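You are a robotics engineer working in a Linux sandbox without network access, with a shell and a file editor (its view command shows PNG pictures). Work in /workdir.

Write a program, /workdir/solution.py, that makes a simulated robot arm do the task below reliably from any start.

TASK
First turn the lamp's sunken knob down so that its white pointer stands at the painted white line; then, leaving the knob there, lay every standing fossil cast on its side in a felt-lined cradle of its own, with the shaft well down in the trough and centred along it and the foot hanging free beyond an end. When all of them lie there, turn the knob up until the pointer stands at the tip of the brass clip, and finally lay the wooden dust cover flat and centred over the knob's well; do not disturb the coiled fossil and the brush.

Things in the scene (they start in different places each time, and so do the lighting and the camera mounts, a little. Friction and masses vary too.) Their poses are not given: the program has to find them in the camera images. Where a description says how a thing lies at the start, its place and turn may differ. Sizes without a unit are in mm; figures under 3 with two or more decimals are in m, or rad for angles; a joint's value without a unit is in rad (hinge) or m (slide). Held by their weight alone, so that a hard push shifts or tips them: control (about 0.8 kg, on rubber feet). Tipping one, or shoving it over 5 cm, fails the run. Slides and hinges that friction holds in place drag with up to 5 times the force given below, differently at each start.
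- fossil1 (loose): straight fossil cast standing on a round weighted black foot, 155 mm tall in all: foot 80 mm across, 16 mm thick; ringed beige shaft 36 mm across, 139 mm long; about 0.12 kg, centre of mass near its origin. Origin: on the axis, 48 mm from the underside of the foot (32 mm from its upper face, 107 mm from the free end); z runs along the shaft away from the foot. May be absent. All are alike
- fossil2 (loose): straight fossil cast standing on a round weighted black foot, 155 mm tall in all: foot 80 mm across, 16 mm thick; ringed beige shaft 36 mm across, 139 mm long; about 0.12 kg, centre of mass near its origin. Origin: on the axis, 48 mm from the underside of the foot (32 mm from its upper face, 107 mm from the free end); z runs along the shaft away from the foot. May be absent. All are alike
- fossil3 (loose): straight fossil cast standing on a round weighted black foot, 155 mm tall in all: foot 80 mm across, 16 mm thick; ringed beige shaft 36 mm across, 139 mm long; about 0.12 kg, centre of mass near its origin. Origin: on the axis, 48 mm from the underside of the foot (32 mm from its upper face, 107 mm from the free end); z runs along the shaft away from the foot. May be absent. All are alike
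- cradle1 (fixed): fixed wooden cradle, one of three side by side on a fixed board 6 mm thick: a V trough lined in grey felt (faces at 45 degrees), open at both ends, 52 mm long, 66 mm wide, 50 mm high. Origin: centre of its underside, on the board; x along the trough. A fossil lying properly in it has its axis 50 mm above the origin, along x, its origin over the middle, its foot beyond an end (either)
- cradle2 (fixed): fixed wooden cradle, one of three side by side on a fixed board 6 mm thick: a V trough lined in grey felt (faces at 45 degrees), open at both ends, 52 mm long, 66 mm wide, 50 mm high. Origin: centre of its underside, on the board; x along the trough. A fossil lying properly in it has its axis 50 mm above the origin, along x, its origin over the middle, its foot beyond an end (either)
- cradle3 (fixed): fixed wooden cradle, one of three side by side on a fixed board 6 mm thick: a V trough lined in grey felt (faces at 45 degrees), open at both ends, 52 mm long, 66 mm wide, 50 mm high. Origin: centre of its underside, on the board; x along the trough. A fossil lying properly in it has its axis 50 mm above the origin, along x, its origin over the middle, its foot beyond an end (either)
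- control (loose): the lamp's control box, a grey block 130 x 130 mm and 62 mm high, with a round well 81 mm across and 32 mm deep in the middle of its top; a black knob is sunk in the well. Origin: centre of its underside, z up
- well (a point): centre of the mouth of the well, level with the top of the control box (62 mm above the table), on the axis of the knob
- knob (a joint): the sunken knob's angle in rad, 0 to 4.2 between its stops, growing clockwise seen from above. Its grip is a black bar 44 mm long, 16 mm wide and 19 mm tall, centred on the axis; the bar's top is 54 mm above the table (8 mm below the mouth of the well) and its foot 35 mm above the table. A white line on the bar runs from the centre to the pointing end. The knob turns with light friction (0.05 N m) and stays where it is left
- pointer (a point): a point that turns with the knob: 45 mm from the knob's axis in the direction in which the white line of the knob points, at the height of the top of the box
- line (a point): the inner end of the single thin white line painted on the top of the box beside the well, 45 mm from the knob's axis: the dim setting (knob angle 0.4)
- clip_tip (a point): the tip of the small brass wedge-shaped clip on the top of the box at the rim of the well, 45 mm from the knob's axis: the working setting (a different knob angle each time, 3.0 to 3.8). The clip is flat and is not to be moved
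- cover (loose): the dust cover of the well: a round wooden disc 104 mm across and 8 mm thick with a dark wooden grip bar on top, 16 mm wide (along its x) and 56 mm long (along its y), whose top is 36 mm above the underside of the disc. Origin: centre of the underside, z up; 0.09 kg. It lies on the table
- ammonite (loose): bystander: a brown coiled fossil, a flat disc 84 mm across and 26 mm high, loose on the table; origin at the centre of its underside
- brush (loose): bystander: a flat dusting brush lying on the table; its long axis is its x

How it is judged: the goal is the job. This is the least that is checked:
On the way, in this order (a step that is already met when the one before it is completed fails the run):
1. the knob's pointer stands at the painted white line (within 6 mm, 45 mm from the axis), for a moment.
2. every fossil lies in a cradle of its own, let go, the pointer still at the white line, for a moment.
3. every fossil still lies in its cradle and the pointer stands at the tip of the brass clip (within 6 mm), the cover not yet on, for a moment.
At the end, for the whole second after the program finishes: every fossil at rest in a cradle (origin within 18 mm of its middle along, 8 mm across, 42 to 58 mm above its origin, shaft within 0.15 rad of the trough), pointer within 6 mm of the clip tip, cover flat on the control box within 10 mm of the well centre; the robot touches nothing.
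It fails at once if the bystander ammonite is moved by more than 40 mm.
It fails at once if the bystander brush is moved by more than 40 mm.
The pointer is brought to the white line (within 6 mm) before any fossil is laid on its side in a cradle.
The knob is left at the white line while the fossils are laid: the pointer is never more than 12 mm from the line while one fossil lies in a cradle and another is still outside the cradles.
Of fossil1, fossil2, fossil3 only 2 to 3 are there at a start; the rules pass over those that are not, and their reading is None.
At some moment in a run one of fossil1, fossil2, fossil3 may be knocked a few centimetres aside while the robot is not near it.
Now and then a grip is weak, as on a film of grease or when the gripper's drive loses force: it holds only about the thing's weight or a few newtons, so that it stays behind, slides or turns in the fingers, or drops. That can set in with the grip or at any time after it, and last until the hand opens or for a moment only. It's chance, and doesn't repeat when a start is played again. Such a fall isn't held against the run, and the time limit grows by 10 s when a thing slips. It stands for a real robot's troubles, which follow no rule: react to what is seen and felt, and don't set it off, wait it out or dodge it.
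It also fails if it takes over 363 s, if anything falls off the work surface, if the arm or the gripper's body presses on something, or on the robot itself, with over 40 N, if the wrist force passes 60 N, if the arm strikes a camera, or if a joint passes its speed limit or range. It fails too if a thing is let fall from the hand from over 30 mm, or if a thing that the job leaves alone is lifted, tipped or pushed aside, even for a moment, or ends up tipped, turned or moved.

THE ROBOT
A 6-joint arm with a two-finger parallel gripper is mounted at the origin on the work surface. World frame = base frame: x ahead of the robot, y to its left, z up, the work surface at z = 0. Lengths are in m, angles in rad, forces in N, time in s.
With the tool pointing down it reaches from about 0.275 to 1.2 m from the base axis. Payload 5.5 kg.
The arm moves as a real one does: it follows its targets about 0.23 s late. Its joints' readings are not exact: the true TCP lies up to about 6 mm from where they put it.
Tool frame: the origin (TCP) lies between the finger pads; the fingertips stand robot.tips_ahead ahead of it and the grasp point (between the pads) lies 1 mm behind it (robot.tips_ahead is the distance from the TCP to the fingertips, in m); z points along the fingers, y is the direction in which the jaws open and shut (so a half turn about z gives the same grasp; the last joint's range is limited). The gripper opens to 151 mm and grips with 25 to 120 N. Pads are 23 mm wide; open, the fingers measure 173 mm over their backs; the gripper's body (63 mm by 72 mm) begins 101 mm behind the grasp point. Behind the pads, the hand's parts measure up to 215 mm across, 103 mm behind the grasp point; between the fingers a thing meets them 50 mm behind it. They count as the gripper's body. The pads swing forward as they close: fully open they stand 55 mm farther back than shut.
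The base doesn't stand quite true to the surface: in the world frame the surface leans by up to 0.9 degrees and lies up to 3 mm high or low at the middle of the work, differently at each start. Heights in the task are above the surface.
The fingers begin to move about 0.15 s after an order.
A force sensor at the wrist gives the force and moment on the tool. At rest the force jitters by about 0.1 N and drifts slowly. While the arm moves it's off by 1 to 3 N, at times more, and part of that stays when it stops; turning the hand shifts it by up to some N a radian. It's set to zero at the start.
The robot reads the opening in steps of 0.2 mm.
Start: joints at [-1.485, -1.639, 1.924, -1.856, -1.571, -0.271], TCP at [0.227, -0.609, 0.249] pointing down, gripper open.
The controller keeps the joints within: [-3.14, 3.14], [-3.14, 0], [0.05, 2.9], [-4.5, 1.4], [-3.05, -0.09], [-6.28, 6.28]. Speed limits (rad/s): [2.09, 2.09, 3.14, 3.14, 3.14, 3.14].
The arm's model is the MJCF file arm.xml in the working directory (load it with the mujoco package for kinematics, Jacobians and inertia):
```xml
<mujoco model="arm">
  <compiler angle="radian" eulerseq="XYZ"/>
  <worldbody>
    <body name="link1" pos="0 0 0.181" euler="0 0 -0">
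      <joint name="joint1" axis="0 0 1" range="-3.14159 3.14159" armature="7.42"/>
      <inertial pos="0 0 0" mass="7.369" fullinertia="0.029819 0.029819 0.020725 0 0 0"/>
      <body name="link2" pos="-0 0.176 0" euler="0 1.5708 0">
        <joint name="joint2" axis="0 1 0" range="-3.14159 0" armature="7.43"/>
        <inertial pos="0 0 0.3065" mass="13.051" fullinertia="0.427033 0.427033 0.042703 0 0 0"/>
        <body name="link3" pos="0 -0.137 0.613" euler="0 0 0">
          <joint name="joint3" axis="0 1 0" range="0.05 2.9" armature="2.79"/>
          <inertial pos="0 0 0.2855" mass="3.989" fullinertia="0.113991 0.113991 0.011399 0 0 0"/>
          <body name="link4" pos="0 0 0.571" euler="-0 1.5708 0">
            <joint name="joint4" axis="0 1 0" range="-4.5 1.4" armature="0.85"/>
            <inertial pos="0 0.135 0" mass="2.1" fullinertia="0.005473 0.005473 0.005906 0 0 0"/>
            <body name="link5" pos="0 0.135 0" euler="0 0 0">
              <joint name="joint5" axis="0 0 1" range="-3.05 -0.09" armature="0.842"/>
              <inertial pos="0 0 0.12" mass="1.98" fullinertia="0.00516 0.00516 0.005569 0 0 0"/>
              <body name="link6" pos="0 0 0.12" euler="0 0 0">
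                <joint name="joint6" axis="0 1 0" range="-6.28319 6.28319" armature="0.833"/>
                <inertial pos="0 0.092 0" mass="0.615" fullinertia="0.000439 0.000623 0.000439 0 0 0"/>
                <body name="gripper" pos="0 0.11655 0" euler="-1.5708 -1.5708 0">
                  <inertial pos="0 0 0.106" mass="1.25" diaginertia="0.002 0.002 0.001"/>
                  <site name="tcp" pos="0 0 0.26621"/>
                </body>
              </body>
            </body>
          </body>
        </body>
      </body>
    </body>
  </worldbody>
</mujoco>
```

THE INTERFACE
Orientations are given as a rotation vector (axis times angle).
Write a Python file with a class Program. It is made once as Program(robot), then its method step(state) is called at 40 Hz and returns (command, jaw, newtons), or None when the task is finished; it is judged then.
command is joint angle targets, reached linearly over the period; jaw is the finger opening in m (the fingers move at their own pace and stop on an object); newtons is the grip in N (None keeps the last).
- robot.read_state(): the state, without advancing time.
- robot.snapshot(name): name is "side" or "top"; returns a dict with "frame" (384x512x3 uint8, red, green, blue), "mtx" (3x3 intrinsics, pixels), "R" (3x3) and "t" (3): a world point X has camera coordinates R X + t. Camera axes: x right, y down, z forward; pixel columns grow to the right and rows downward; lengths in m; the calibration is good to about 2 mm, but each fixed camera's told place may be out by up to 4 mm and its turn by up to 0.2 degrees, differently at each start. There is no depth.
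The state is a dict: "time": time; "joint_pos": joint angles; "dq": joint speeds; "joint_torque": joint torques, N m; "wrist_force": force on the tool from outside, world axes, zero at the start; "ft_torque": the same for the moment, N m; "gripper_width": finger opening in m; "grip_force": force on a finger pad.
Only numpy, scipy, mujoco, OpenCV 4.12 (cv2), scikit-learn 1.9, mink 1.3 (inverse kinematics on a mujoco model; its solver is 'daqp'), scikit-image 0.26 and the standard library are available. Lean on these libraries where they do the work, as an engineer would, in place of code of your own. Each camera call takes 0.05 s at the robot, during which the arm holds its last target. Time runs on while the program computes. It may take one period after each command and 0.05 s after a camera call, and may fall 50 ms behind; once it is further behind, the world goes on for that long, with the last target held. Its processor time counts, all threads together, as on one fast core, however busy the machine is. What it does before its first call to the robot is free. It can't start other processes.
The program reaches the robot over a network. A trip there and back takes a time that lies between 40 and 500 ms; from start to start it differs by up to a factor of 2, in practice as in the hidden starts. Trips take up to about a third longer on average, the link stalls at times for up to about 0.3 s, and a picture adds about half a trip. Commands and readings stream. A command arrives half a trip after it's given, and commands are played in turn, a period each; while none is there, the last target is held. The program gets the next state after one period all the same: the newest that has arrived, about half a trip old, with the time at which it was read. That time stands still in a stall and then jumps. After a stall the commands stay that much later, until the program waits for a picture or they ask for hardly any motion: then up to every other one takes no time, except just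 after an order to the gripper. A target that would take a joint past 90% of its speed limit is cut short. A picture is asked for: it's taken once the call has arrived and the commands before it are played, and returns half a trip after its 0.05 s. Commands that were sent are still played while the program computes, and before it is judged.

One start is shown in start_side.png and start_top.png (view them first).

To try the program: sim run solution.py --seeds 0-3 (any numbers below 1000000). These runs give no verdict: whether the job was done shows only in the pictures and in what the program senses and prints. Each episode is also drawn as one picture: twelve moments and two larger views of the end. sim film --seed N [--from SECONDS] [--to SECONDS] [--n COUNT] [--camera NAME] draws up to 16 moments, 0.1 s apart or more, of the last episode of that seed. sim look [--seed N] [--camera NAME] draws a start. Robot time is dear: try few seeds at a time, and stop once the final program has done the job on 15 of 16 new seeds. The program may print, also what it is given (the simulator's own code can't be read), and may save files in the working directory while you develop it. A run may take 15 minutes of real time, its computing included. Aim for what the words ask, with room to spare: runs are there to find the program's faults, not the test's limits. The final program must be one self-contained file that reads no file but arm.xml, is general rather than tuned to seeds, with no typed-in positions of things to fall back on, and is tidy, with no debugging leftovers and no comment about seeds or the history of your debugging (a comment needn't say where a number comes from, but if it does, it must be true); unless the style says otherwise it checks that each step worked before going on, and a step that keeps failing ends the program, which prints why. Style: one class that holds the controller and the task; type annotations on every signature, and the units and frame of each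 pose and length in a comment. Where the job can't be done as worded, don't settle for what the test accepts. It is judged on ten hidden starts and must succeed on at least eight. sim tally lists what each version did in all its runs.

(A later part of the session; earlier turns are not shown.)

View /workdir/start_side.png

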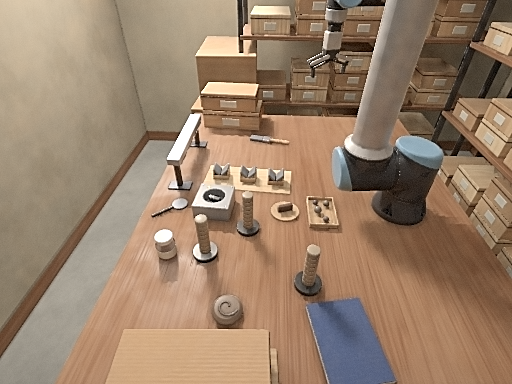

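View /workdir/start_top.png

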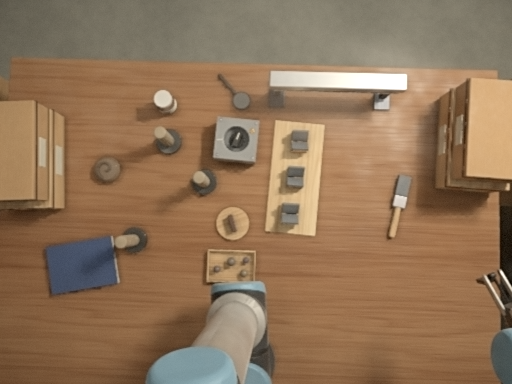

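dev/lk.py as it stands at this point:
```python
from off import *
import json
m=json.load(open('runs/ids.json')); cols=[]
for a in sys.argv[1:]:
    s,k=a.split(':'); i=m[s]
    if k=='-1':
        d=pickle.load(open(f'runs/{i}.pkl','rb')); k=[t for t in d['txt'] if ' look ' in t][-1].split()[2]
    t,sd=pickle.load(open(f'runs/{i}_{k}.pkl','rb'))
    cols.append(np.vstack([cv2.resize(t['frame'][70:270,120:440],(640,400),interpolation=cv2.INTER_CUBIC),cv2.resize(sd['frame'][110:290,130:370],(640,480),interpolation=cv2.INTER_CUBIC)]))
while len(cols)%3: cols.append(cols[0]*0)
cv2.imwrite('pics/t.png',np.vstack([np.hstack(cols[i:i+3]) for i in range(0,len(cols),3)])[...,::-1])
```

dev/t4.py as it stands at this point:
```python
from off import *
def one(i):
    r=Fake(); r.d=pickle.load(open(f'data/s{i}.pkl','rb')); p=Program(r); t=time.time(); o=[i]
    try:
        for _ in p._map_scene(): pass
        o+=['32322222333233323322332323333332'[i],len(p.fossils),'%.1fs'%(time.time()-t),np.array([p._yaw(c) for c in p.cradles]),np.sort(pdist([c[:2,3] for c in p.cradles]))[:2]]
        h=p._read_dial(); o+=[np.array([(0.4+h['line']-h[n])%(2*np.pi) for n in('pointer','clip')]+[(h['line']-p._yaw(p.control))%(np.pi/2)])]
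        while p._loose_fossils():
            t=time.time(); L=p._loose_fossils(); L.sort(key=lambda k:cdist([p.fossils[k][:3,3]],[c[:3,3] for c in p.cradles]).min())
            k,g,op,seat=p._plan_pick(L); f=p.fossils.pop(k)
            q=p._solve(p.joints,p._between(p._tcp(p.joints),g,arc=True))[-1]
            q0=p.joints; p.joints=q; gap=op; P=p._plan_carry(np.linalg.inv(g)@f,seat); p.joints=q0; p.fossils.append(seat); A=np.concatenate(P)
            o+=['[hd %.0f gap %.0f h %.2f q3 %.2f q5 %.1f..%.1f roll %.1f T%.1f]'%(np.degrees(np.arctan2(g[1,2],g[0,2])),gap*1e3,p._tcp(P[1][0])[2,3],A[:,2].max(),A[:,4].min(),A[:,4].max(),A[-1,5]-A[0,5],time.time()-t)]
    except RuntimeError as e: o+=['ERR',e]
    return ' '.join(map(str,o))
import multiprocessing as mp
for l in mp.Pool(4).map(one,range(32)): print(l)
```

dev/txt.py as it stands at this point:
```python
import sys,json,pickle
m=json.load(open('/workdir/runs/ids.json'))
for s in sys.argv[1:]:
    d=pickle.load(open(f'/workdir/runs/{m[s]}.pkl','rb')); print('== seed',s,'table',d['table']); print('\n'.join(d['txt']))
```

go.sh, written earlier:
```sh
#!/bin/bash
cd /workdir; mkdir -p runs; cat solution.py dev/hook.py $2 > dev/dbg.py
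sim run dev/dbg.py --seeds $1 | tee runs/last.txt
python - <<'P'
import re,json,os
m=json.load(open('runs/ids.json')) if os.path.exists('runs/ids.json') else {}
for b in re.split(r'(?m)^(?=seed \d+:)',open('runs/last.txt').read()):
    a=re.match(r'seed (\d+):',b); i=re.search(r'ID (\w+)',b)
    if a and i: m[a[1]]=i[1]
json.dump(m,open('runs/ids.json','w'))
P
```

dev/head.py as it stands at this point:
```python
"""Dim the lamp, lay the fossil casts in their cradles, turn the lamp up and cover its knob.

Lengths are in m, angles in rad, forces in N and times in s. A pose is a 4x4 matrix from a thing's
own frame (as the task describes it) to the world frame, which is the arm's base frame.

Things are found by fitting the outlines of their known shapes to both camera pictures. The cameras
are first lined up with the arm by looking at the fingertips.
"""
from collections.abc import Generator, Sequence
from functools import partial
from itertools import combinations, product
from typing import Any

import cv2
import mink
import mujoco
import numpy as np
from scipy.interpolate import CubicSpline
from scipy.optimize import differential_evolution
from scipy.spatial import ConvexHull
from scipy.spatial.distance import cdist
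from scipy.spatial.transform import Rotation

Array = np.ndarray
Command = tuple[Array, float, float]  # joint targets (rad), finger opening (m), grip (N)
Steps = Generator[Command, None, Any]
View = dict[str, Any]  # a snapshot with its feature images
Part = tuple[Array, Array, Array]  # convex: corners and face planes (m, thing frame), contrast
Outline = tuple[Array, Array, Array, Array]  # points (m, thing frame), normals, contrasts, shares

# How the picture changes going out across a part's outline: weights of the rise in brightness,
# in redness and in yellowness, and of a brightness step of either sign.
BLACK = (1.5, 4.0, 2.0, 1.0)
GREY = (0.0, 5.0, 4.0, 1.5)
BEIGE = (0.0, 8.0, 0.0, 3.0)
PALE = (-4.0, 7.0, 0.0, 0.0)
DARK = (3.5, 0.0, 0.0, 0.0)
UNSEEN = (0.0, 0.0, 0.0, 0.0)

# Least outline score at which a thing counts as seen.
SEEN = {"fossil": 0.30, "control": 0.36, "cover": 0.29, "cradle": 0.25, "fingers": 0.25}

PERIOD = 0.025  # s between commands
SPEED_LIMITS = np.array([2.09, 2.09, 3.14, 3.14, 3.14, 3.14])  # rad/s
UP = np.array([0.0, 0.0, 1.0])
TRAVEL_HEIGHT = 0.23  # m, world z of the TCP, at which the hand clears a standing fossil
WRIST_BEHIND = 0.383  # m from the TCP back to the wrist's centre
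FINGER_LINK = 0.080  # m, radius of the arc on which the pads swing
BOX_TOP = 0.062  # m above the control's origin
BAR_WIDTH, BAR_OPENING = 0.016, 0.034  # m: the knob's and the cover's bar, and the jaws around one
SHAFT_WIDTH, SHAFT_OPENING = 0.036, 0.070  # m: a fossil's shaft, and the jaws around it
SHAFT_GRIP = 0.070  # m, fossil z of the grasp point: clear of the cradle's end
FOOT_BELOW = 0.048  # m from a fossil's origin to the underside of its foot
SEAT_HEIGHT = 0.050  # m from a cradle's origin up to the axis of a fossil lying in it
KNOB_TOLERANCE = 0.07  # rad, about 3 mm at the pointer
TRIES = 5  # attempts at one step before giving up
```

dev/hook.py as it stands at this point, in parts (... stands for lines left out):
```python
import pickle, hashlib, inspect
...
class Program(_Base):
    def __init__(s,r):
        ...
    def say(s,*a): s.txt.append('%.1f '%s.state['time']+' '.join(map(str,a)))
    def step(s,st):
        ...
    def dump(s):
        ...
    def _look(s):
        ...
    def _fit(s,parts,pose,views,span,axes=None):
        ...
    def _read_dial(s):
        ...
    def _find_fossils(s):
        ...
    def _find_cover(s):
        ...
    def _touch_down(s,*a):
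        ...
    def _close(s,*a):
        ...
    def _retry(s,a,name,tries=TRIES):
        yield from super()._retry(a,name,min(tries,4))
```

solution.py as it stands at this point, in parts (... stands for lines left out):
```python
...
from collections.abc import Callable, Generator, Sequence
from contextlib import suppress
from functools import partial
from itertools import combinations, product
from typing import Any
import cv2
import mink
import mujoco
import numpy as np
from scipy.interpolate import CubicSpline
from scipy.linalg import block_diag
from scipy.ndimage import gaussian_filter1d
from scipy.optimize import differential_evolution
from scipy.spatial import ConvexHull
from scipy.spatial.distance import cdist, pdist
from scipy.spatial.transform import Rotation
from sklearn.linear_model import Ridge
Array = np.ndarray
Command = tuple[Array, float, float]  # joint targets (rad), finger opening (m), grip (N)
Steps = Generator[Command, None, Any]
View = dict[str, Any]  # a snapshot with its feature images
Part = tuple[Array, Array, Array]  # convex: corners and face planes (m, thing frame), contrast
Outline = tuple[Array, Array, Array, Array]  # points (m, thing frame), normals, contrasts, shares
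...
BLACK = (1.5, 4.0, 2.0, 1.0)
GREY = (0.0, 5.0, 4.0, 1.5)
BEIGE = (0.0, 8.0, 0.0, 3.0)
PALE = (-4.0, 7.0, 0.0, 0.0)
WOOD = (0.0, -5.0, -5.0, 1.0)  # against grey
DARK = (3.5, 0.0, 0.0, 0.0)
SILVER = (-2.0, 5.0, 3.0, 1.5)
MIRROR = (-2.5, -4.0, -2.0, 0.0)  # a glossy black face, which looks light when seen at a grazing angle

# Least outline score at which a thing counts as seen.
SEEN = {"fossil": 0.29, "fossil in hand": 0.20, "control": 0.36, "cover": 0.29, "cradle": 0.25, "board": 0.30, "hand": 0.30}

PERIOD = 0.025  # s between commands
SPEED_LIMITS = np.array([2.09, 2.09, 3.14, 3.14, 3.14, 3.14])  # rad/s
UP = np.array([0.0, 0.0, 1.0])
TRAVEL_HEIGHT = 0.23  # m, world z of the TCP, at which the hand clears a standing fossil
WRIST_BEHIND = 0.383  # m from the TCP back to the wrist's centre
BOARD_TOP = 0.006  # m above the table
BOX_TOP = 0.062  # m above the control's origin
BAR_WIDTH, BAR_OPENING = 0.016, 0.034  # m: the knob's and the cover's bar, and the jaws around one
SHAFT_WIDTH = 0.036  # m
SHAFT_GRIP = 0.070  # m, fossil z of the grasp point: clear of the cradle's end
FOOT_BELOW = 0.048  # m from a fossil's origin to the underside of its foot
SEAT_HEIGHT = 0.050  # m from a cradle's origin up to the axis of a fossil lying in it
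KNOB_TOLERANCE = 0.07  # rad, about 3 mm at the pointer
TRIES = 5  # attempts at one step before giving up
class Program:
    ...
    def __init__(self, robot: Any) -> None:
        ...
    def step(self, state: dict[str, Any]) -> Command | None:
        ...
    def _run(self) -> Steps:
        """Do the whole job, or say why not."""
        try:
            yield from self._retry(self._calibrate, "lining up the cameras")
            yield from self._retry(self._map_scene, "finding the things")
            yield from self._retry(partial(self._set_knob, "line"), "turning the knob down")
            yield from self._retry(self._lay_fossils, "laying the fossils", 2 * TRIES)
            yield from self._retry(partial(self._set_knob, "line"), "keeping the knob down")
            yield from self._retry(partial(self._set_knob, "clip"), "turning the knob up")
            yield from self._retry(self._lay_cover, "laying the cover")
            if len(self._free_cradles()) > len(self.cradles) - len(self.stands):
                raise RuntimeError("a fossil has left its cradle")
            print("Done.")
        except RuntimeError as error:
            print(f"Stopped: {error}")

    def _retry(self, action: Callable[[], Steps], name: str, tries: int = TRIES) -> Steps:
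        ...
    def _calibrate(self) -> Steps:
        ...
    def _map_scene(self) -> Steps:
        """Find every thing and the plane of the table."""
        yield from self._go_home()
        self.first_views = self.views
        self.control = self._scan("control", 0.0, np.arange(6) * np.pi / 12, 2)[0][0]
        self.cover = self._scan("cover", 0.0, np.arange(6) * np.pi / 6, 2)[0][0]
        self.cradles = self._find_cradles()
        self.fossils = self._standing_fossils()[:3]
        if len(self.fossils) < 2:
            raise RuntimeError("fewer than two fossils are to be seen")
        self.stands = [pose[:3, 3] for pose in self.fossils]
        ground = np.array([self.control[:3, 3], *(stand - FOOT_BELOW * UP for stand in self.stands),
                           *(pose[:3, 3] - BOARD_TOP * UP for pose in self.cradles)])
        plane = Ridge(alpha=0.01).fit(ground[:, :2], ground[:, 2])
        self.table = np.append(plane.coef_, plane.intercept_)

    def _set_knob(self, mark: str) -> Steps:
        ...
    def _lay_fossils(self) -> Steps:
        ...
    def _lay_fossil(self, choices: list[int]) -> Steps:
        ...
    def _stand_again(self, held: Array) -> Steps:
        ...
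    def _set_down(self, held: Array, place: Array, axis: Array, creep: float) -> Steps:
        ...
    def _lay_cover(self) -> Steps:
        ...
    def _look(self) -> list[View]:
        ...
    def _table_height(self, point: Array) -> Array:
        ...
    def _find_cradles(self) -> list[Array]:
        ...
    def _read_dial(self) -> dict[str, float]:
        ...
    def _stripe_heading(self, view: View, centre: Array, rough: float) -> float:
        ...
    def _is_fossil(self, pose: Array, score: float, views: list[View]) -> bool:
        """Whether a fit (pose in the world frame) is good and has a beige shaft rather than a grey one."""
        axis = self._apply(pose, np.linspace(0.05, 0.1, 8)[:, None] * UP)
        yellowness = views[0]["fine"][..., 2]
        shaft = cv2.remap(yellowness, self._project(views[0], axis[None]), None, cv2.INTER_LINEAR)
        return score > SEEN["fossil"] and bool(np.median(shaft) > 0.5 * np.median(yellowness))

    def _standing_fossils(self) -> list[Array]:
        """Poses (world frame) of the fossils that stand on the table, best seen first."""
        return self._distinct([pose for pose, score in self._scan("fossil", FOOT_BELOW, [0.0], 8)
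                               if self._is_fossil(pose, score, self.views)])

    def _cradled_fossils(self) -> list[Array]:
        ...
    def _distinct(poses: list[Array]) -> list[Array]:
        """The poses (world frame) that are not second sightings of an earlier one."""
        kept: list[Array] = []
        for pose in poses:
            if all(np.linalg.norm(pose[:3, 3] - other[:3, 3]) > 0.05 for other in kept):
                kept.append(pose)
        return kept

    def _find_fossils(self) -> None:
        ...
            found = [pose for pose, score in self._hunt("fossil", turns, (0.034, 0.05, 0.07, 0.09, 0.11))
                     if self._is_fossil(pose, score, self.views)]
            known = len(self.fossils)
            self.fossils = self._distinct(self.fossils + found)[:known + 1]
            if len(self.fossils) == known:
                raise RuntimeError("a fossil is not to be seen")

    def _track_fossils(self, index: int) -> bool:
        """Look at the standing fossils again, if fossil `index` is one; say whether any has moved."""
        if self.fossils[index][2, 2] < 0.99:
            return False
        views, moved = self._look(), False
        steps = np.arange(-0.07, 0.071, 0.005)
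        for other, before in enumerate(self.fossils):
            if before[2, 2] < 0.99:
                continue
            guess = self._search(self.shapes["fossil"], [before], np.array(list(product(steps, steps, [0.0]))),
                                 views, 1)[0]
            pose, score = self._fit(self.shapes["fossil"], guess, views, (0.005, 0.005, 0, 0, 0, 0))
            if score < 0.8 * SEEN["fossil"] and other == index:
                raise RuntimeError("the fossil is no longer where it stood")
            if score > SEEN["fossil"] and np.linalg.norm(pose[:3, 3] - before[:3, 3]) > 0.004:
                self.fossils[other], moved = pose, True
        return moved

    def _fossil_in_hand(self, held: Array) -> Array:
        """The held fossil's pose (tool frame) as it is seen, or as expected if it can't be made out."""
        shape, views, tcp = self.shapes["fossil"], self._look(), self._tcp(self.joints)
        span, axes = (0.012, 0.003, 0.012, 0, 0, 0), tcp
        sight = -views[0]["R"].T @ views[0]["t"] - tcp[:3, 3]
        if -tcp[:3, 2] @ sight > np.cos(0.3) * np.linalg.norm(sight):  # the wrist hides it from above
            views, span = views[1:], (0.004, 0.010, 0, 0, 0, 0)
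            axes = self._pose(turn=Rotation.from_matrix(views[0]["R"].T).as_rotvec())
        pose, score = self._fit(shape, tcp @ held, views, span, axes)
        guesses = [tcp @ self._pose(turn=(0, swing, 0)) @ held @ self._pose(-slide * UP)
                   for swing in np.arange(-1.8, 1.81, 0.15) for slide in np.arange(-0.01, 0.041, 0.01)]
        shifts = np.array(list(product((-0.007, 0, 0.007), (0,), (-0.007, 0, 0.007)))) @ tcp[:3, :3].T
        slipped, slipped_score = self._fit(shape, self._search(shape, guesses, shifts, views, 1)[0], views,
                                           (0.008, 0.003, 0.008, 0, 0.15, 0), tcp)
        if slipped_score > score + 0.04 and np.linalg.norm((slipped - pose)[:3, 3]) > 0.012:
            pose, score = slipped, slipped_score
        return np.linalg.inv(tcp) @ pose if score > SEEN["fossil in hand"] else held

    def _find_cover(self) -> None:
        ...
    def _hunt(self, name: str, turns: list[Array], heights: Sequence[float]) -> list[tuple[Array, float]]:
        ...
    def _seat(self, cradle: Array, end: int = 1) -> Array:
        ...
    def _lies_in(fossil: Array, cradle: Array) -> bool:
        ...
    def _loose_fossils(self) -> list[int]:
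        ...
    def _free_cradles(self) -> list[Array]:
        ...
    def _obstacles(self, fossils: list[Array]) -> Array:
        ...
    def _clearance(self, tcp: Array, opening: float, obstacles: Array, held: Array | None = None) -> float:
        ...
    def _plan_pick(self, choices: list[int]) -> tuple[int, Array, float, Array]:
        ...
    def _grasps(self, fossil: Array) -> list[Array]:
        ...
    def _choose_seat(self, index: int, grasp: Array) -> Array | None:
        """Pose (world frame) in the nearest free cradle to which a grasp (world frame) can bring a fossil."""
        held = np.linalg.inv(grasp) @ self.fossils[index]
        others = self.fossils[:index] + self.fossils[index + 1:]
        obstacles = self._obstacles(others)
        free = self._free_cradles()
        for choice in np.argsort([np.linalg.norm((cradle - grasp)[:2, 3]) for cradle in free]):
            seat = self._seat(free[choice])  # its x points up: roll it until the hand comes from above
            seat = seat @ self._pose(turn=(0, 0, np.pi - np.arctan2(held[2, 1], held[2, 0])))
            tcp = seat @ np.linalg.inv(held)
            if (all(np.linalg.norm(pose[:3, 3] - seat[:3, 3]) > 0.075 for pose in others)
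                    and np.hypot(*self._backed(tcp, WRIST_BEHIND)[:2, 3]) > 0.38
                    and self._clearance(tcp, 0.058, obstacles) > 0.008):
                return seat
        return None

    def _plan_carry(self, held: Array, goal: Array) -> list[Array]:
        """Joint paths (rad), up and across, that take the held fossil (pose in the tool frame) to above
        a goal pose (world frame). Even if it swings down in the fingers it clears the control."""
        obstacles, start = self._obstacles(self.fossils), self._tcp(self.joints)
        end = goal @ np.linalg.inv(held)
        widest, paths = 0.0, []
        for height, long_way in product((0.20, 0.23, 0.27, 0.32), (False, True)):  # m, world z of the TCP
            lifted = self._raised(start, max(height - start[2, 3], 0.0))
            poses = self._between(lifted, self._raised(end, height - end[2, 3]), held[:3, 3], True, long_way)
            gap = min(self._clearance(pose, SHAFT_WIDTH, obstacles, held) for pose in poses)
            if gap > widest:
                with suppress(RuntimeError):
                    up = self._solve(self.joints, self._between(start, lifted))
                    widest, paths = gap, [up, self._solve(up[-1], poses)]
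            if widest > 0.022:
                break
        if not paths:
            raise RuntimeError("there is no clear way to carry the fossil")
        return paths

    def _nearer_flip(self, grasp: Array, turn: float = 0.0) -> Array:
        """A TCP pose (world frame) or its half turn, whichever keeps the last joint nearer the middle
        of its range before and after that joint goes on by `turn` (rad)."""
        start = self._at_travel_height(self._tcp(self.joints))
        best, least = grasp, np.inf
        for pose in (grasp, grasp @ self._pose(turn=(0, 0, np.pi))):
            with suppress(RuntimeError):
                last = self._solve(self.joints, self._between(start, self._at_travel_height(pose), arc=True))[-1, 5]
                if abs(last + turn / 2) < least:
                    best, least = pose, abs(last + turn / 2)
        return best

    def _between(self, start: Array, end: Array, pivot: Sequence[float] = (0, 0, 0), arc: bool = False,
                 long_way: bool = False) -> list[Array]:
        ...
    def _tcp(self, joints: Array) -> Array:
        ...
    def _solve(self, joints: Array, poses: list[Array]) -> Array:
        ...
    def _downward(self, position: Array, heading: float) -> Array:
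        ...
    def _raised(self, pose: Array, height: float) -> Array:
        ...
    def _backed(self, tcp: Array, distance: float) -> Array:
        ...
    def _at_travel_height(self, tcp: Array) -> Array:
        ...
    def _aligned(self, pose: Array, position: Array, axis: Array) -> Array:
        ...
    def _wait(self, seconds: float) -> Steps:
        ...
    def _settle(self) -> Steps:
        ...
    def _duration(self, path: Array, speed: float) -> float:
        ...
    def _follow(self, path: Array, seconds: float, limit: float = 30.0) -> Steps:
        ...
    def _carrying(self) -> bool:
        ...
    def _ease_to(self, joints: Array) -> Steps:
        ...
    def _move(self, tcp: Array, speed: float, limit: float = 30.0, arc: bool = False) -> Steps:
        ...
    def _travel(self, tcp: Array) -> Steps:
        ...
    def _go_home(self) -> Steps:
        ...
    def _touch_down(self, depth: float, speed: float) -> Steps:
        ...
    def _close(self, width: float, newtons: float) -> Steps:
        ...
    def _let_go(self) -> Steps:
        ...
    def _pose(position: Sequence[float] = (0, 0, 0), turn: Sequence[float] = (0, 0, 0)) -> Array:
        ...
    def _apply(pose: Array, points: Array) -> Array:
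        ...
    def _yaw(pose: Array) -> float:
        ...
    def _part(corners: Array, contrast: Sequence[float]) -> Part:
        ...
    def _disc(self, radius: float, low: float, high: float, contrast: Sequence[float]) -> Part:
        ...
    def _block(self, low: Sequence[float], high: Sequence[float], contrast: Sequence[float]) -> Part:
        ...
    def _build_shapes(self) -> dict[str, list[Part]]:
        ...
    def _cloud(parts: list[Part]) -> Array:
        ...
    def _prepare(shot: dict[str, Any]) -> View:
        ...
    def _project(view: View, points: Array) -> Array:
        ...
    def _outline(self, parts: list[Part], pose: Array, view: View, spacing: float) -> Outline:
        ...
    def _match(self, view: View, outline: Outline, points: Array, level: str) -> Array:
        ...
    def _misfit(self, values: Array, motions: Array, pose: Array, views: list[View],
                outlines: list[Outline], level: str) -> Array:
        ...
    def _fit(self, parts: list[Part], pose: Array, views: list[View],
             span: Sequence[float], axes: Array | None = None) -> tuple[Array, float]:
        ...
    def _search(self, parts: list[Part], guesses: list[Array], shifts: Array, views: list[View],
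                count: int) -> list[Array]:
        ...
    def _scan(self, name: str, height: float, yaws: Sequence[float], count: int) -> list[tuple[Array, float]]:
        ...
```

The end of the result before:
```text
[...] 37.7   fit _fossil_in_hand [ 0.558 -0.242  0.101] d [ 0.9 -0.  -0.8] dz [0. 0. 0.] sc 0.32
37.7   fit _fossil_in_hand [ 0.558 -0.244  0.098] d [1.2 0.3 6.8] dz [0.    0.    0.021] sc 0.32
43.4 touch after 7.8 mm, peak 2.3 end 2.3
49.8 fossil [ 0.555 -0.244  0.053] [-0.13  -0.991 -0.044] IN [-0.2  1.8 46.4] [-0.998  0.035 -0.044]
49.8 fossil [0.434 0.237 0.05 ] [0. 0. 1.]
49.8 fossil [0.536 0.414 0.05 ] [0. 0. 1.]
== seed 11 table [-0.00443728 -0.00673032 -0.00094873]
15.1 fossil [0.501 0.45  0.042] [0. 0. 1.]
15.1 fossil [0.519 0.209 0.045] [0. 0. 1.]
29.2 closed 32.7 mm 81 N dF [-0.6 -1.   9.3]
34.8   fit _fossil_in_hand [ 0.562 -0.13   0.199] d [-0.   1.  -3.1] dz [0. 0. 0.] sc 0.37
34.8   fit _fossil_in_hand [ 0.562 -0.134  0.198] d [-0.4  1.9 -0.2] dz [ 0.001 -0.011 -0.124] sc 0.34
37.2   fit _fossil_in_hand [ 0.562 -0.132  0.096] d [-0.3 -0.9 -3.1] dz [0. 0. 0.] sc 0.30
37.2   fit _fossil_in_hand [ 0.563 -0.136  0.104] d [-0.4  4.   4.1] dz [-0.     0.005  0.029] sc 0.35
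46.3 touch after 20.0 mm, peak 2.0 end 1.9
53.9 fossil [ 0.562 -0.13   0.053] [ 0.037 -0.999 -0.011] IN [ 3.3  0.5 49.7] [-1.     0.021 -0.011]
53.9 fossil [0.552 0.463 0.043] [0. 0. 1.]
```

```bash
cd /workdir; python dev/lk.py 6:-1; sim film --seed 6 --from 53 --to 58 --n 12 --camera side
```

View /workdir/pics/t.png

```text
picture: /workdir/pics/part_1_6.png
```

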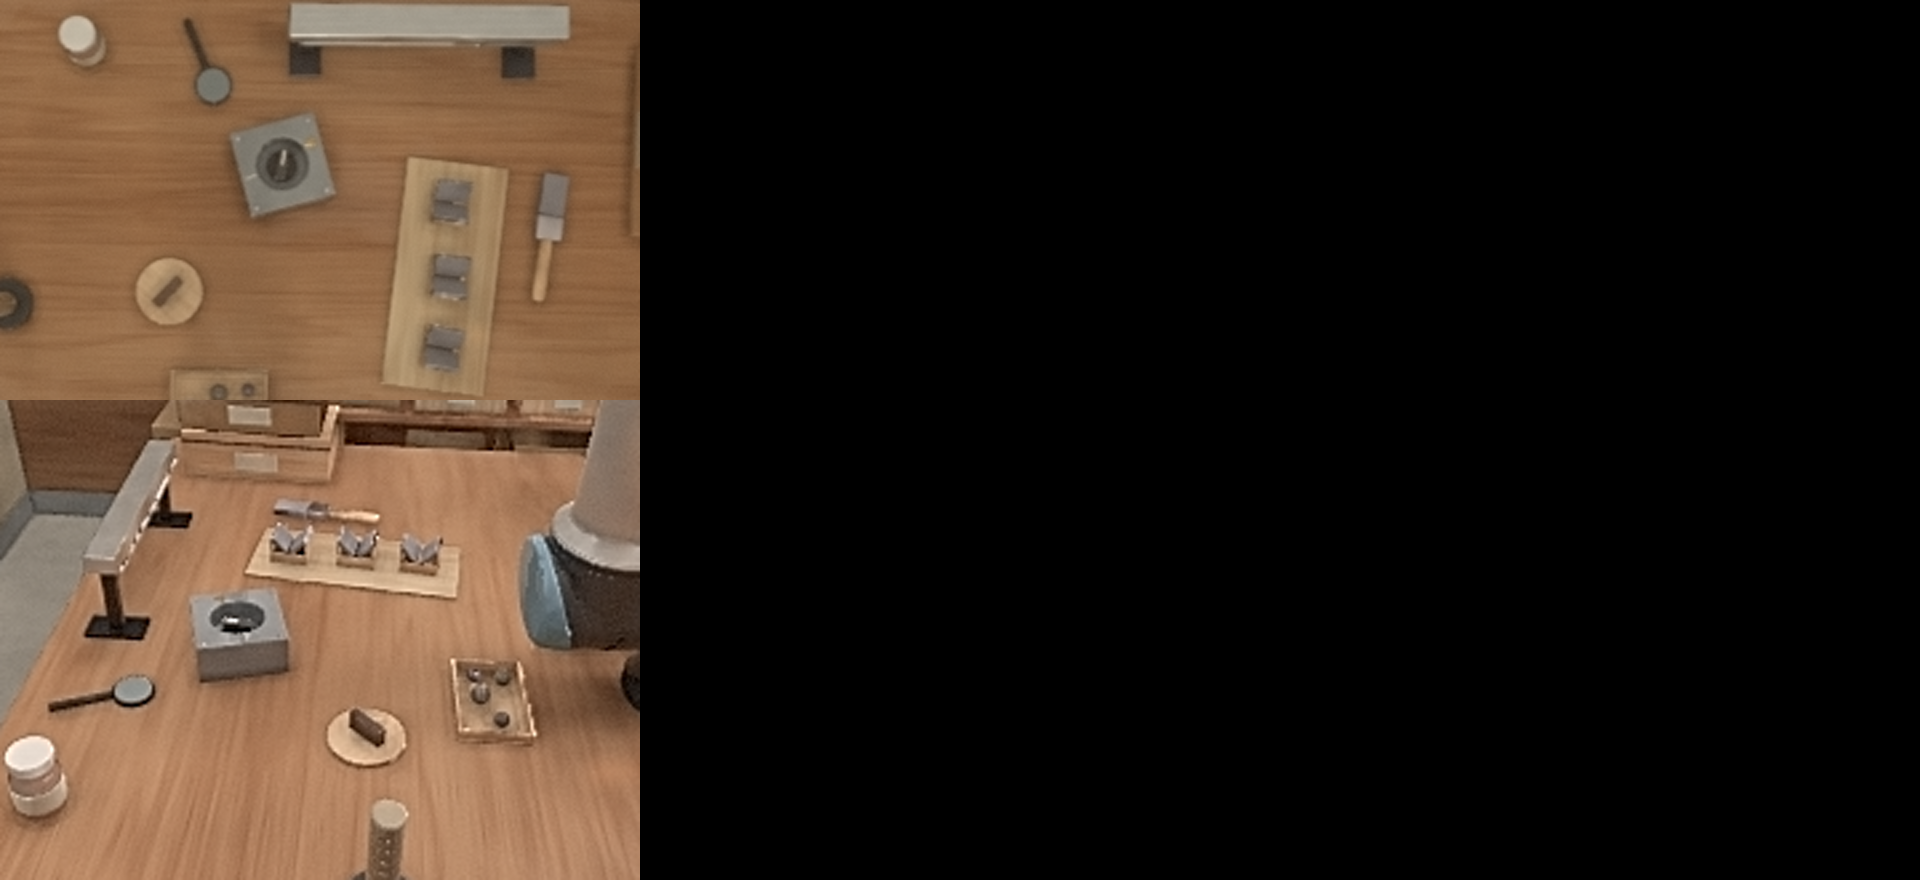

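View /workdir/pics/part_1_6.png

```bash
cd /workdir; python - <<'E'
import pickle,cv2,numpy as np,glob,json
d=pickle.load(open('runs/6eb2f5.pkl','rb')); k=[t for t in d['txt'] if ' look ' in t][-1].split()[2]
t,s=pickle.load(open(f'runs/6eb2f5_{k}.pkl','rb')); cv2.imwrite('pics/s.png',cv2.resize(np.hstack([t['frame'],s['frame']]),None,fx=1.8,fy=1.8)[...,::-1])
E
```

View /workdir/pics/s.png

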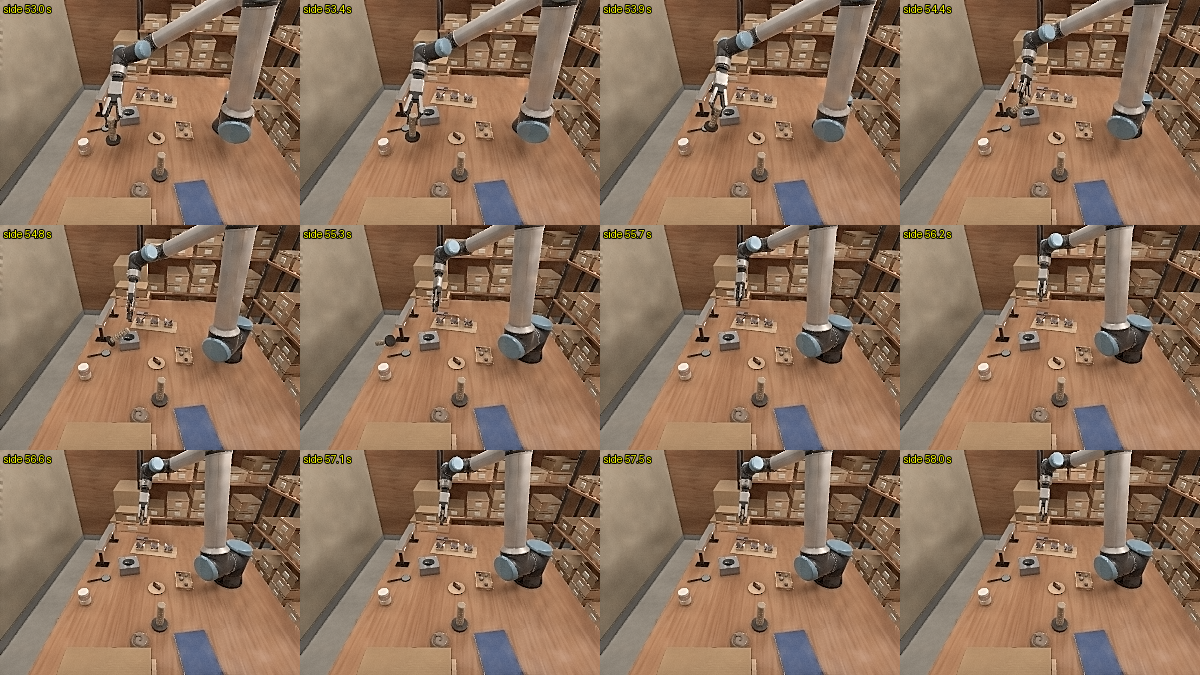

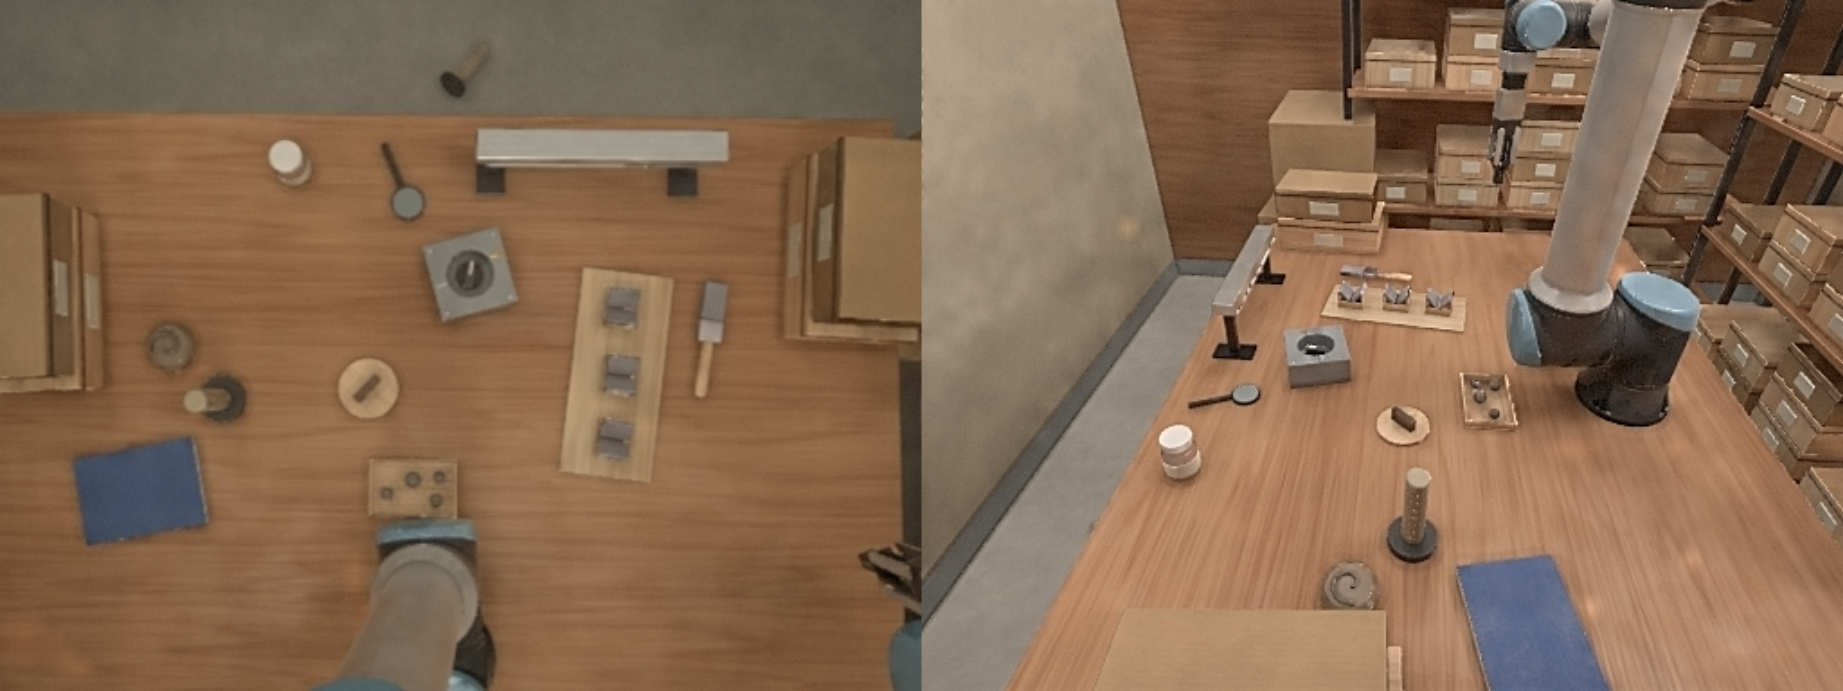

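```bash
cd /workdir; python - <<'E'
s=open('solution.py').read()
def rep(a,b):
    global s
    assert s.count(a)==1,a
    s=s.replace(a,b)
def sect(a,b,new):
    global s
    i=s.index(a); j=s.index(b,i); s=s[:i]+new+s[j:]
rep('SEEN = {"fossil": 0.29,','SEEN = {"fossil": 0.30,')
rep('''            gap = min(self._clearance(pose, SHAFT_WIDTH''','''            poses = self._skirting(poses, held)
            gap = min(self._clearance(pose, SHAFT_WIDTH''')
rep('''    def _nearer_flip(''','''    def _skirting(self, poses: list[Array], held: Array) -> list[Array]:
        """TCP poses (world frame) bent so that the held fossil (pose in the tool frame) passes on the
        base's side of the control: one that fell on the control could bounce off the table."""
        offsets = np.array([(pose @ held - self.control)[:2, 3] for pose in poses])  # m, world frame
        if offsets[0, 1] * offsets[-1, 1] > 0:
            return poses
        abreast = np.abs(offsets[:, 1]).argmin()
        bend = np.sin(np.linspace(0, np.pi, len(poses)))
        bend *= max(offsets[abreast, 0] + 0.15, 0.0) / max(bend[abreast], 0.8)
        return [self._pose((-inward, 0, 0)) @ pose for inward, pose in zip(bend, poses)]

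    def _nearer_flip(''')
rep('''        for choice in np.argsort([np.linalg.norm((cradle - grasp)[:2, 3]) for cradle in free]):
''','''        outward = list(np.argsort([np.hypot(*cradle[:2, 3]) for cradle in free]))
        needed = len(self._loose_fossils())
        for choice in outward[:needed][::-1] + outward[needed:]:
''')
rep('''"""Pose (world frame) in the nearest free cradle to which a grasp (world frame) can bring a fossil."""''','''"""Pose (world frame) in a free cradle to which a grasp (world frame) can bring a fossil.

        The cradles nearest the base are used, the outer of them first, so as not to pass over full ones.
        """''')
sect("    def _track_fossils","    def _fossil_in_hand",'''    def _track_fossils(self, index: int) -> bool:
        """Look at the standing fossils again, if fossil `index` is one; say whether any has moved."""
        if self.fossils[index][2, 2] < 0.99:
            return False
        shape, views, moved = self.shapes["fossil"], self._look(), False
        steps = np.arange(-0.1, 0.101, 0.005)
        shifts = np.array(list(product(steps, steps, [0.0])))
        for which, before in enumerate(self.fossils):
            if before[2, 2] < 0.99:
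                continue
            others = [pose[:3, 3] for pose in self.fossils if pose is not before]
            vacant = shifts[cdist(before[:3, 3] + shifts, others).min(axis=1) > 0.06]
            pose, score = self._fit(shape, self._search(shape, [before], vacant, views, 1)[0], views,
                                    (0.005, 0.005, 0, 0, 0, 0))
            if score < SEEN["fossil in hand"] and which == index:
                raise RuntimeError("the fossil is no longer where it stood")
            if self._is_fossil(pose, score, views) and np.linalg.norm((pose - before)[:3, 3]) > 0.005:
                self.fossils[which], moved = pose, True
        return moved

''')
s=s.replace('"fossil in hand"','"half-hidden fossil"')
rep('''        self.fossils = self._standing_fossils()[:3]
        if len(self.fossils) < 2:
            raise RuntimeError("fewer than two fossils are to be seen")
        self.stands = [pose[:3, 3] for pose in self.fossils]
''','''        self._count_fossils()
''')
rep('''            yield from self._retry(self._lay_fossils,''','''            self._count_fossils()
            yield from self._retry(self._lay_fossils,''')
rep('''    def _standing_fossils(self)''','''    def _count_fossils(self) -> None:
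        """Note where the fossils stand, unless more of them were seen before."""
        standing = self._standing_fossils()[:3]
        if len(standing) >= len(self.stands):
            self.fossils, self.stands = standing, [pose[:3, 3] for pose in standing]
        if len(self.stands) < 2:
            raise RuntimeError("fewer than two fossils are to be seen")

    def _standing_fossils(self)''')
rep('''        """The poses (world frame) that are not second sightings of an earlier one."""''','''        """The fossil poses (world frame) that share neither origin nor foot with an earlier one."""''')
rep('''            if all(np.linalg.norm(pose[:3, 3] - other[:3, 3]) > 0.05 for other in kept):''','''            if all(np.linalg.norm((pose - other) @ (0, 0, z, 1)) > 0.045 for other in kept for z in (0.0, -0.04)):''')
open('solution.py','w').write(s)
E
OMP_NUM_THREADS=1 python dev/t4.py > runs/t4.txt; grep -c ERR runs/t4.txt; awk '$2!=$3' runs/t4.txt; grep -oE "\[hd[^]]*\]" runs/t4.txt | awk '{print $6}' | sort | uniq -c;  grep -oE "\[hd[^]]*\]" runs/t4.txt | awk '{print $8}' | sort | tail -2
sed -i 's/min(tries,4)/tries/' dev/hook.py; time dev/go.sh 100-105 | grep -v drawn;  python dev/txt.py 100 101 102 103 104 105 | grep -E "seed|dial|touch|cover \[|IN |_hunt" | cut -c1-130
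```

```text
0
     82 0.20
      1 0.23
2.59
2.60
seed 100: ran (205.65 s, 13.25 s of it while the program computed)
  peaks (forces smoothed over 0.04 s; joint_speed as a share of its limit): {'wrist_N': 17.48, 'joint_speed': 0.46}
  printed:
    ID e9bd78
    55 s, laying the fossils: the fingers closed to 36 mm with 3 N
    83 s, laying the fossils: the fossil turned in the fingers
    166 s, laying the cover: the fingers closed to 16 mm with 2 N
    Done.
seed 101: ran (172.18 s, 11.93 s of it while the program computed)
  peaks (forces smoothed over 0.04 s; joint_speed as a share of its limit): {'wrist_N': 22.81, 'joint_speed': 0.51}
  printed:
    ID 20fcf7
    Done.
seed 102: ran (133.08 s, 8.77 s of it while the program computed)
  peaks (forces smoothed over 0.04 s; joint_speed as a share of its limit): {'wrist_N': 22.71, 'joint_speed': 0.45}
  printed:
    ID 24ddd3
    63 s, laying the fossils: the fossil turned in the fingers
    132 s, turning the knob up: a pose is out of the arm's reach
    Stopped: a pose is out of the arm's reach
seed 103: ran (167.91 s, 11.31 s of it while the program computed)
  peaks (forces smoothed over 0.04 s; joint_speed as a share of its limit): {'wrist_N': 29.94, 'joint_speed': 0.5}
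  printed:
    ID 78eece
    Done.
seed 104: stopped at 373.01 s: out of time (373.01 s, 26.0 s of it while the program computed)
  peaks (forces smoothed over 0.04 s; joint_speed as a share of its limit): {'wrist_N': 33.22, 'joint_speed': 0.5}
  printed:
    ID 4a530c
    67 s, laying the fossils: the hand ran into something
    112 s, laying the fossils: the grip failed, so the fossil was stood on the table
    160 s, laying the fossils: the grip failed, so the fossil was stood on the table
    192 s, laying the fossils: the fossil turned in the fingers
    231 s, laying the fossils: the hand ran into something
    258 s, laying the fossils: the fossil turned in the fingers
    283 s, laying the fossils: the fingers closed to 36 mm with 9 N
seed 105: ran (186.67 s, 12.1 s of it while the program computed)
  peaks (forces smoothed over 0.04 s; joint_speed as a share of its limit): {'wrist_N': 22.73, 'joint_speed': 0.49}
  printed:
    ID aa977a
    55 s, laying the fossils: the fingers closed to 35 mm with 29 N
    Done.
6 run
== seed 100 table [-0.00575394 -0.00456099  0.0009329 ]
15.6 dial {'pointer': 5.945, 'clip': 4.8, 'line': 1.51} [654.6 141.3  -4.8] 1.409
43.1 dial {'pointer': 1.526, 'clip': 4.791, 'line': 1.562} [656.5 139.   -4.7] 1.428
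89.3 touch after 45.9 mm, peak 15.3 end 3.1
95.5 fossil [ 0.492 -0.303  0.048] [ 0.243 -0.969  0.044] IN [-4.2 -0.  42.7] [-0.999 -0.023  0.044]
122.6 touch after 9.3 mm, peak 2.3 end 2.3
128.7 fossil [ 0.37  -0.308  0.054] [ 0.225 -0.974 -0.017] IN [ 3.4  2.3 48.4] [-0.999  0.034 -0.017]
128.7 fossil [ 0.492 -0.301  0.05 ] [ 0.234 -0.972  0.028] IN [-2.2 -0.6 43.9] [-1.    -0.014  0.028]
128.7 dial {'pointer': 1.516, 'clip': 4.8, 'line': 1.553} [656.6 139.3  -5.2] 1.424
128.7 dial {'pointer': 1.499, 'clip': 4.808, 'line': 1.545} [656.4 139.2  -5.2] 1.417
155.1 dial {'pointer': 4.878, 'clip': 4.808, 'line': 1.553} [656.4 139.5  -4.9] 1.425
155.1 cover [-227.1 -205.5    4.9] [0. 0. 1.]
172.2 cover [-228.5 -206.7    4. ] [0. 0. 1.]
187.6   fit _lay_cover [0.656 0.139 0.078] d [-0.1  0.  -7.6] dz [0. 0. 0.] sc 0.26
194.8 touch after 9.2 mm, peak 2.7 end 2.7
202.3   fit _find_cover [0.657 0.142 0.054] d [ 0.2  2.7 -2.7] dz [0. 0. 0.] sc 0.44
202.3 cover [ 0.2  2.7 59.3] [0. 0. 1.]
== seed 101 table [-0.00218798 -0.0159579  -0.00201642]
15.0 dial {'pointer': 6.14, 'clip': 5.14, 'line': 2.007} [618.  117.3  -5.4] 0.314
42.1 dial {'pointer': 2.03, 'clip': 5.14, 'line': 2.033} [621.1 114.1  -5. ] 0.321
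70.1 touch after 20.0 mm, peak 0.2 end -0.0
76.5 fossil [ 0.539 -0.216  0.051] [ 0.009 -1.     0.01 ] IN [ 1.3 -0.2 44.5] [-1.    -0.006  0.01 ]
107.8 touch after 20.0 mm, peak 0.2 end -0.1
115.6 fossil [ 0.539 -0.215  0.052] [ 0.009 -1.     0.008] IN [ 2.7  0.2 45.7] [-1.    -0.006  0.008]
115.6 fossil [ 0.425 -0.193  0.049] [-0.034 -0.999  0.029] IN [ 1.2 -0.1 42.9] [-0.999 -0.037  0.029]
115.6 dial {'pointer': 2.014, 'clip': 5.149, 'line': 2.025} [621.1 114.3  -5.1] 0.32
115.6 dial {'pointer': 2.008, 'clip': 5.149, 'line': 2.025} [621.1 114.1  -4.7] 0.307
143.6 dial {'pointer': 5.211, 'clip': 5.157, 'line': 2.016} [620.4 113.9  -4.9] 0.324
143.6 cover [-164.3  -20.5   -0.6] [0. 0. 1.]
158.0   fit _lay_cover [0.621 0.114 0.084] d [ 0.6  0.  -0.6] dz [0. 0. 0.] sc 0.40
162.3 touch after 3.0 mm, peak 2.7 end 2.7
169.0   fit _find_cover [0.621 0.115 0.056] d [ 0.5  0.7 -1.3] dz [0. 0. 0.] sc 0.49
169.0 cover [ 0.5  0.7 60.7] [0. 0. 1.]
== seed 102 table [-0.00748286 -0.00176264  0.00077008]
15.9 dial {'pointer': 0.33, 'clip': 5.585, 'line': 2.051} [646.4  25.9  -5.6] 0.337
42.8 dial {'pointer': 2.098, 'clip': 5.585, 'line': 2.059} [649.7  23.6  -6. ] 0.319
69.9 touch after 53.0 mm, peak 12.8 end 2.9
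76.0 fossil [ 0.453 -0.297  0.05 ] [ 0.197 -0.98   0.013] IN [ 7.5 -1.3 45.9] [-1.     0.013  0.013]
105.3 touch after 18.1 mm, peak 2.2 end 2.2
111.8 fossil [ 0.453 -0.298  0.049] [ 0.183 -0.983  0.015] IN [ 6.6 -1.2 44.6] [-1.     0.027  0.015]
111.8 fossil [ 0.342 -0.324  0.048] [ 0.221 -0.975  0.015] IN [ 1.4 -2.  44.1] [-0.999  0.039  0.015]
111.8 dial {'pointer': 2.079, 'clip': 5.603, 'line': 2.051} [650.3  23.7  -6.1] 0.334
111.8 dial {'pointer': 2.079, 'clip': 5.603, 'line': 2.051} [650.1  23.6  -5.8] 0.322
== seed 103 table [-0.01293449 -0.00994342  0.00483649]
15.8 dial {'pointer': 5.828, 'clip': 4.965, 'line': 1.536} [633.1 -56.6  -6. ] 1.395
42.5 dial {'pointer': 1.58, 'clip': 4.992, 'line': 1.588} [635.8 -61.6  -5.2] 1.418
69.3 touch after 9.8 mm, peak 2.4 end 2.4
77.3 fossil [ 0.527 -0.284  0.053] [-0.125 -0.992 -0.029] IN [ 1.4 -0.5 45.4] [-0.999 -0.044 -0.029]
104.4 touch after 14.9 mm, peak 2.3 end 2.3
110.7 fossil [ 0.414 -0.271  0.052] [-0.144 -0.99  -0.002] IN [ 1.2 -2.6 44.6] [-1.     0.017 -0.002]
110.7 fossil [ 0.526 -0.284  0.053] [-0.136 -0.99  -0.022] IN [ 1.   0.1 45.8] [-0.999 -0.033 -0.022]
110.7 dial {'pointer': 1.582, 'clip': 4.992, 'line': 1.588} [636.  -61.6  -5.4] 1.428
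110.7 dial {'pointer': 1.582, 'clip': 4.992, 'line': 1.588} [636.3 -62.4  -6.2] 1.429
136.0 dial {'pointer': 4.957, 'clip': 5.0, 'line': 1.553} [636.8 -62.4  -5.1] 1.433
136.0 cover [-148.2  201.5    1.8] [0. 0. 1.]
151.2   fit _lay_cover [ 0.637 -0.062  0.081] d [ 0.3  0.  -4.1] dz [0. 0. 0.] sc 0.39
156.8 touch after 5.6 mm, peak 2.5 end 2.5
164.7   fit _find_cover [ 0.636 -0.062  0.058] d [-0.7  0.3  0.7] dz [0. 0. 0.] sc 0.47
164.7 cover [-0.7  0.3 62.7] [0. 0. 1.]
== seed 104 table [-0.00645489 -0.00535103 -0.00141754]
15.7 dial {'pointer': 6.239, 'clip': 5.192, 'line': 1.553} [629.8  13.5  -8.3] 1.433
42.5 dial {'pointer': 1.578, 'clip': 5.201, 'line': 1.545} [632.2  10.   -7.8] 1.444
73.5 fossil [ 0.629 -0.29   0.048] [-0.031 -0.998  0.047] IN [-0.7  1.4 44.7] [-0.999  0.009  0.047]
109.7 touch after 12.7 mm, peak 3.5 end 3.5
119.5 fossil [ 0.628 -0.29   0.05 ] [-0.028 -0.998  0.05 ] IN [-0.6  1.8 46.6] [-0.999  0.007  0.05 ]
157.6 touch after 19.9 mm, peak 0.3 end -0.1
167.3 fossil [ 0.629 -0.29   0.048] [-0.036 -0.998  0.05 ] IN [-0.6  1.2 44.7] [-0.999  0.015  0.05 ]
197.7 touch after 33.4 mm, peak 35.6 end 1.6
205.3 fossil [ 0.629 -0.29   0.049] [-0.058 -0.998  0.033] IN [-0.3  1.4 45.5] [-0.999  0.036  0.033]
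237.7 fossil [ 0.629 -0.29   0.047] [-0.054 -0.998  0.038] IN [-0.5  1.4 44.3] [-0.999  0.033  0.038]
237.7 fossil [ 0.518 -0.288  0.049] [-0.14  -0.989  0.043] IN [ 3.6  2.1 45.9] [-0.999  0.015  0.043]
260.7 touch after 10.4 mm, peak 5.1 end 1.7
266.7   fit _hunt [ 0.4   -0.289  0.059] d [-2.  -4.9 -8.4] dz [-0.161  0.019 -0.006] sc 0.50
266.7   fit _hunt [ 0.402 -0.258  0.082] d [ -8.1 -14.   -5.6] dz [-0.102 -0.054  0.121] sc 0.39
266.7 fossil [ 0.628 -0.29   0.049] [-0.031 -0.999  0.04 ] IN [-0.4  1.6 45.9] [-0.999  0.009  0.04 ]
266.7 fossil [ 0.518 -0.288  0.048] [-0.135 -0.99   0.032] IN [ 3.7  2.1 45.1] [-0.999  0.01   0.032]
266.7 fossil [ 0.4   -0.289  0.059] [-0.161 -0.844 -0.511] IN [-23.5   1.9  55.7] [-0.858  0.049 -0.511]
289.3   fit _hunt [ 0.4   -0.289  0.058] d [-2.4 -4.9 -8.8] dz [-0.172  0.02  -0.004] sc 0.51
289.3   fit _hunt [ 0.411 -0.258  0.07 ] d [  1.5 -13.9 -17.3] dz [ 0.207  0.164 -0.18 ] sc 0.30
289.3   fit _hunt [ 0.4   -0.288  0.059] d [-6.1  3.6 11.2] dz [-0.165  0.019 -0.005] sc 0.51
289.3   fit _hunt [ 0.393 -0.316  0.032] d [-4.6 15.7  0.5] dz [-0.144  0.153 -0.185] sc 0.31
289.3 fossil [ 0.629 -0.29   0.049] [-0.035 -0.998  0.059] IN [-0.6  1.4 46.2] [-0.998  0.013  0.059]
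289.3 fossil [ 0.518 -0.287  0.05 ] [-0.136 -0.99   0.031] IN [ 3.9  1.8 46.5] [-0.999  0.011  0.031]
289.3 fossil [ 0.4   -0.288  0.059] [-0.165 -0.844 -0.509] IN [-23.    2.1  55.9] [-0.859  0.053 -0.509]
315.9 touch after 9.4 mm, peak 2.4 end 2.4
322.0 fossil [ 0.628 -0.29   0.049] [-0.03  -0.999  0.037] IN [-0.3  1.6 46.2] [-0.999  0.008  0.037]
322.0 fossil [ 0.518 -0.287  0.048] [-0.128 -0.992  0.018] IN [ 4.3  1.3 44.5] [-1.     0.003  0.018]
322.0 fossil [ 0.405 -0.263  0.049] [-0.097 -0.994 -0.044] IN [ 3.3  0.  45.7] [-0.998 -0.035 -0.044]
322.0 dial {'pointer': 1.583, 'clip': 5.201, 'line': 1.553} [632.2  10.1  -8.2] 1.449
322.0 dial {'pointer': 1.579, 'clip': 5.201, 'line': 1.553} [632.5  10.1  -7.7] 1.436
347.6 dial {'pointer': 5.211, 'clip': 5.21, 'line': 1.545} [632.3  10.   -8.2] 1.427
347.6 cover [-169.7  -60.8    3.4] [0. 0. 1.]
362.2   fit _lay_cover [0.633 0.01  0.078] d [ 0.5  0.  -4.1] dz [0. 0. 0.] sc 0.47
367.7 touch after 5.3 mm, peak 2.3 end 2.3
== seed 105 table [-0.00876902 -0.00392905  0.00703591]
15.8 dial {'pointer': 6.111, 'clip': 5.262, 'line': 1.798} [660.   54.7  -0.3] 0.104
42.8 dial {'pointer': 1.852, 'clip': 5.28, 'line': 1.798} [662.8  52.4   0. ] 0.103
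87.5 touch after 6.1 mm, peak 2.3 end 2.3
95.4 fossil [ 0.497 -0.281  0.057] [-0.026 -0.999  0.029] IN [-0.6 -3.  46.6] [-0.999 -0.021  0.029]
123.5 touch after 6.7 mm, peak 2.4 end 2.4
131.2 fossil [ 0.496 -0.28   0.057] [-0.026 -0.999  0.022] IN [-0.5 -1.9 47. ] [-1.    -0.021  0.022]
131.2 fossil [ 0.382 -0.283  0.06 ] [ 0.02  -1.     0.004] IN [ 1.  -2.9 49.4] [-1.    -0.027  0.004]
131.2 dial {'pointer': 1.841, 'clip': 5.28, 'line': 1.789} [662.9  52.3  -0.2] 0.097
131.2 dial {'pointer': 1.849, 'clip': 5.28, 'line': 1.798} [663.1  52.9   0. ] 0.098
156.9 dial {'pointer': 5.238, 'clip': 5.28, 'line': 1.789} [663.4  52.9  -0.8] 0.115
156.9 cover [-146.5  -78.8    3.3] [0. 0. 1.]
171.4   fit _lay_cover [0.664 0.053 0.087] d [ 0.3  0.  -2.6] dz [0. 0. 0.] sc 0.35
176.4 touch after 4.2 mm, peak 2.1 end 2.1
183.4   fit _find_cover [0.661 0.053 0.059] d [ 3.   0.5 -2. ] dz [ 0.  0. -0.] sc 0.46
183.4 cover [-2.   0.5 60. ] [0. 0. 1.]

real	7m3.926s
user	0m0.064s
sys	0m0.007s
```

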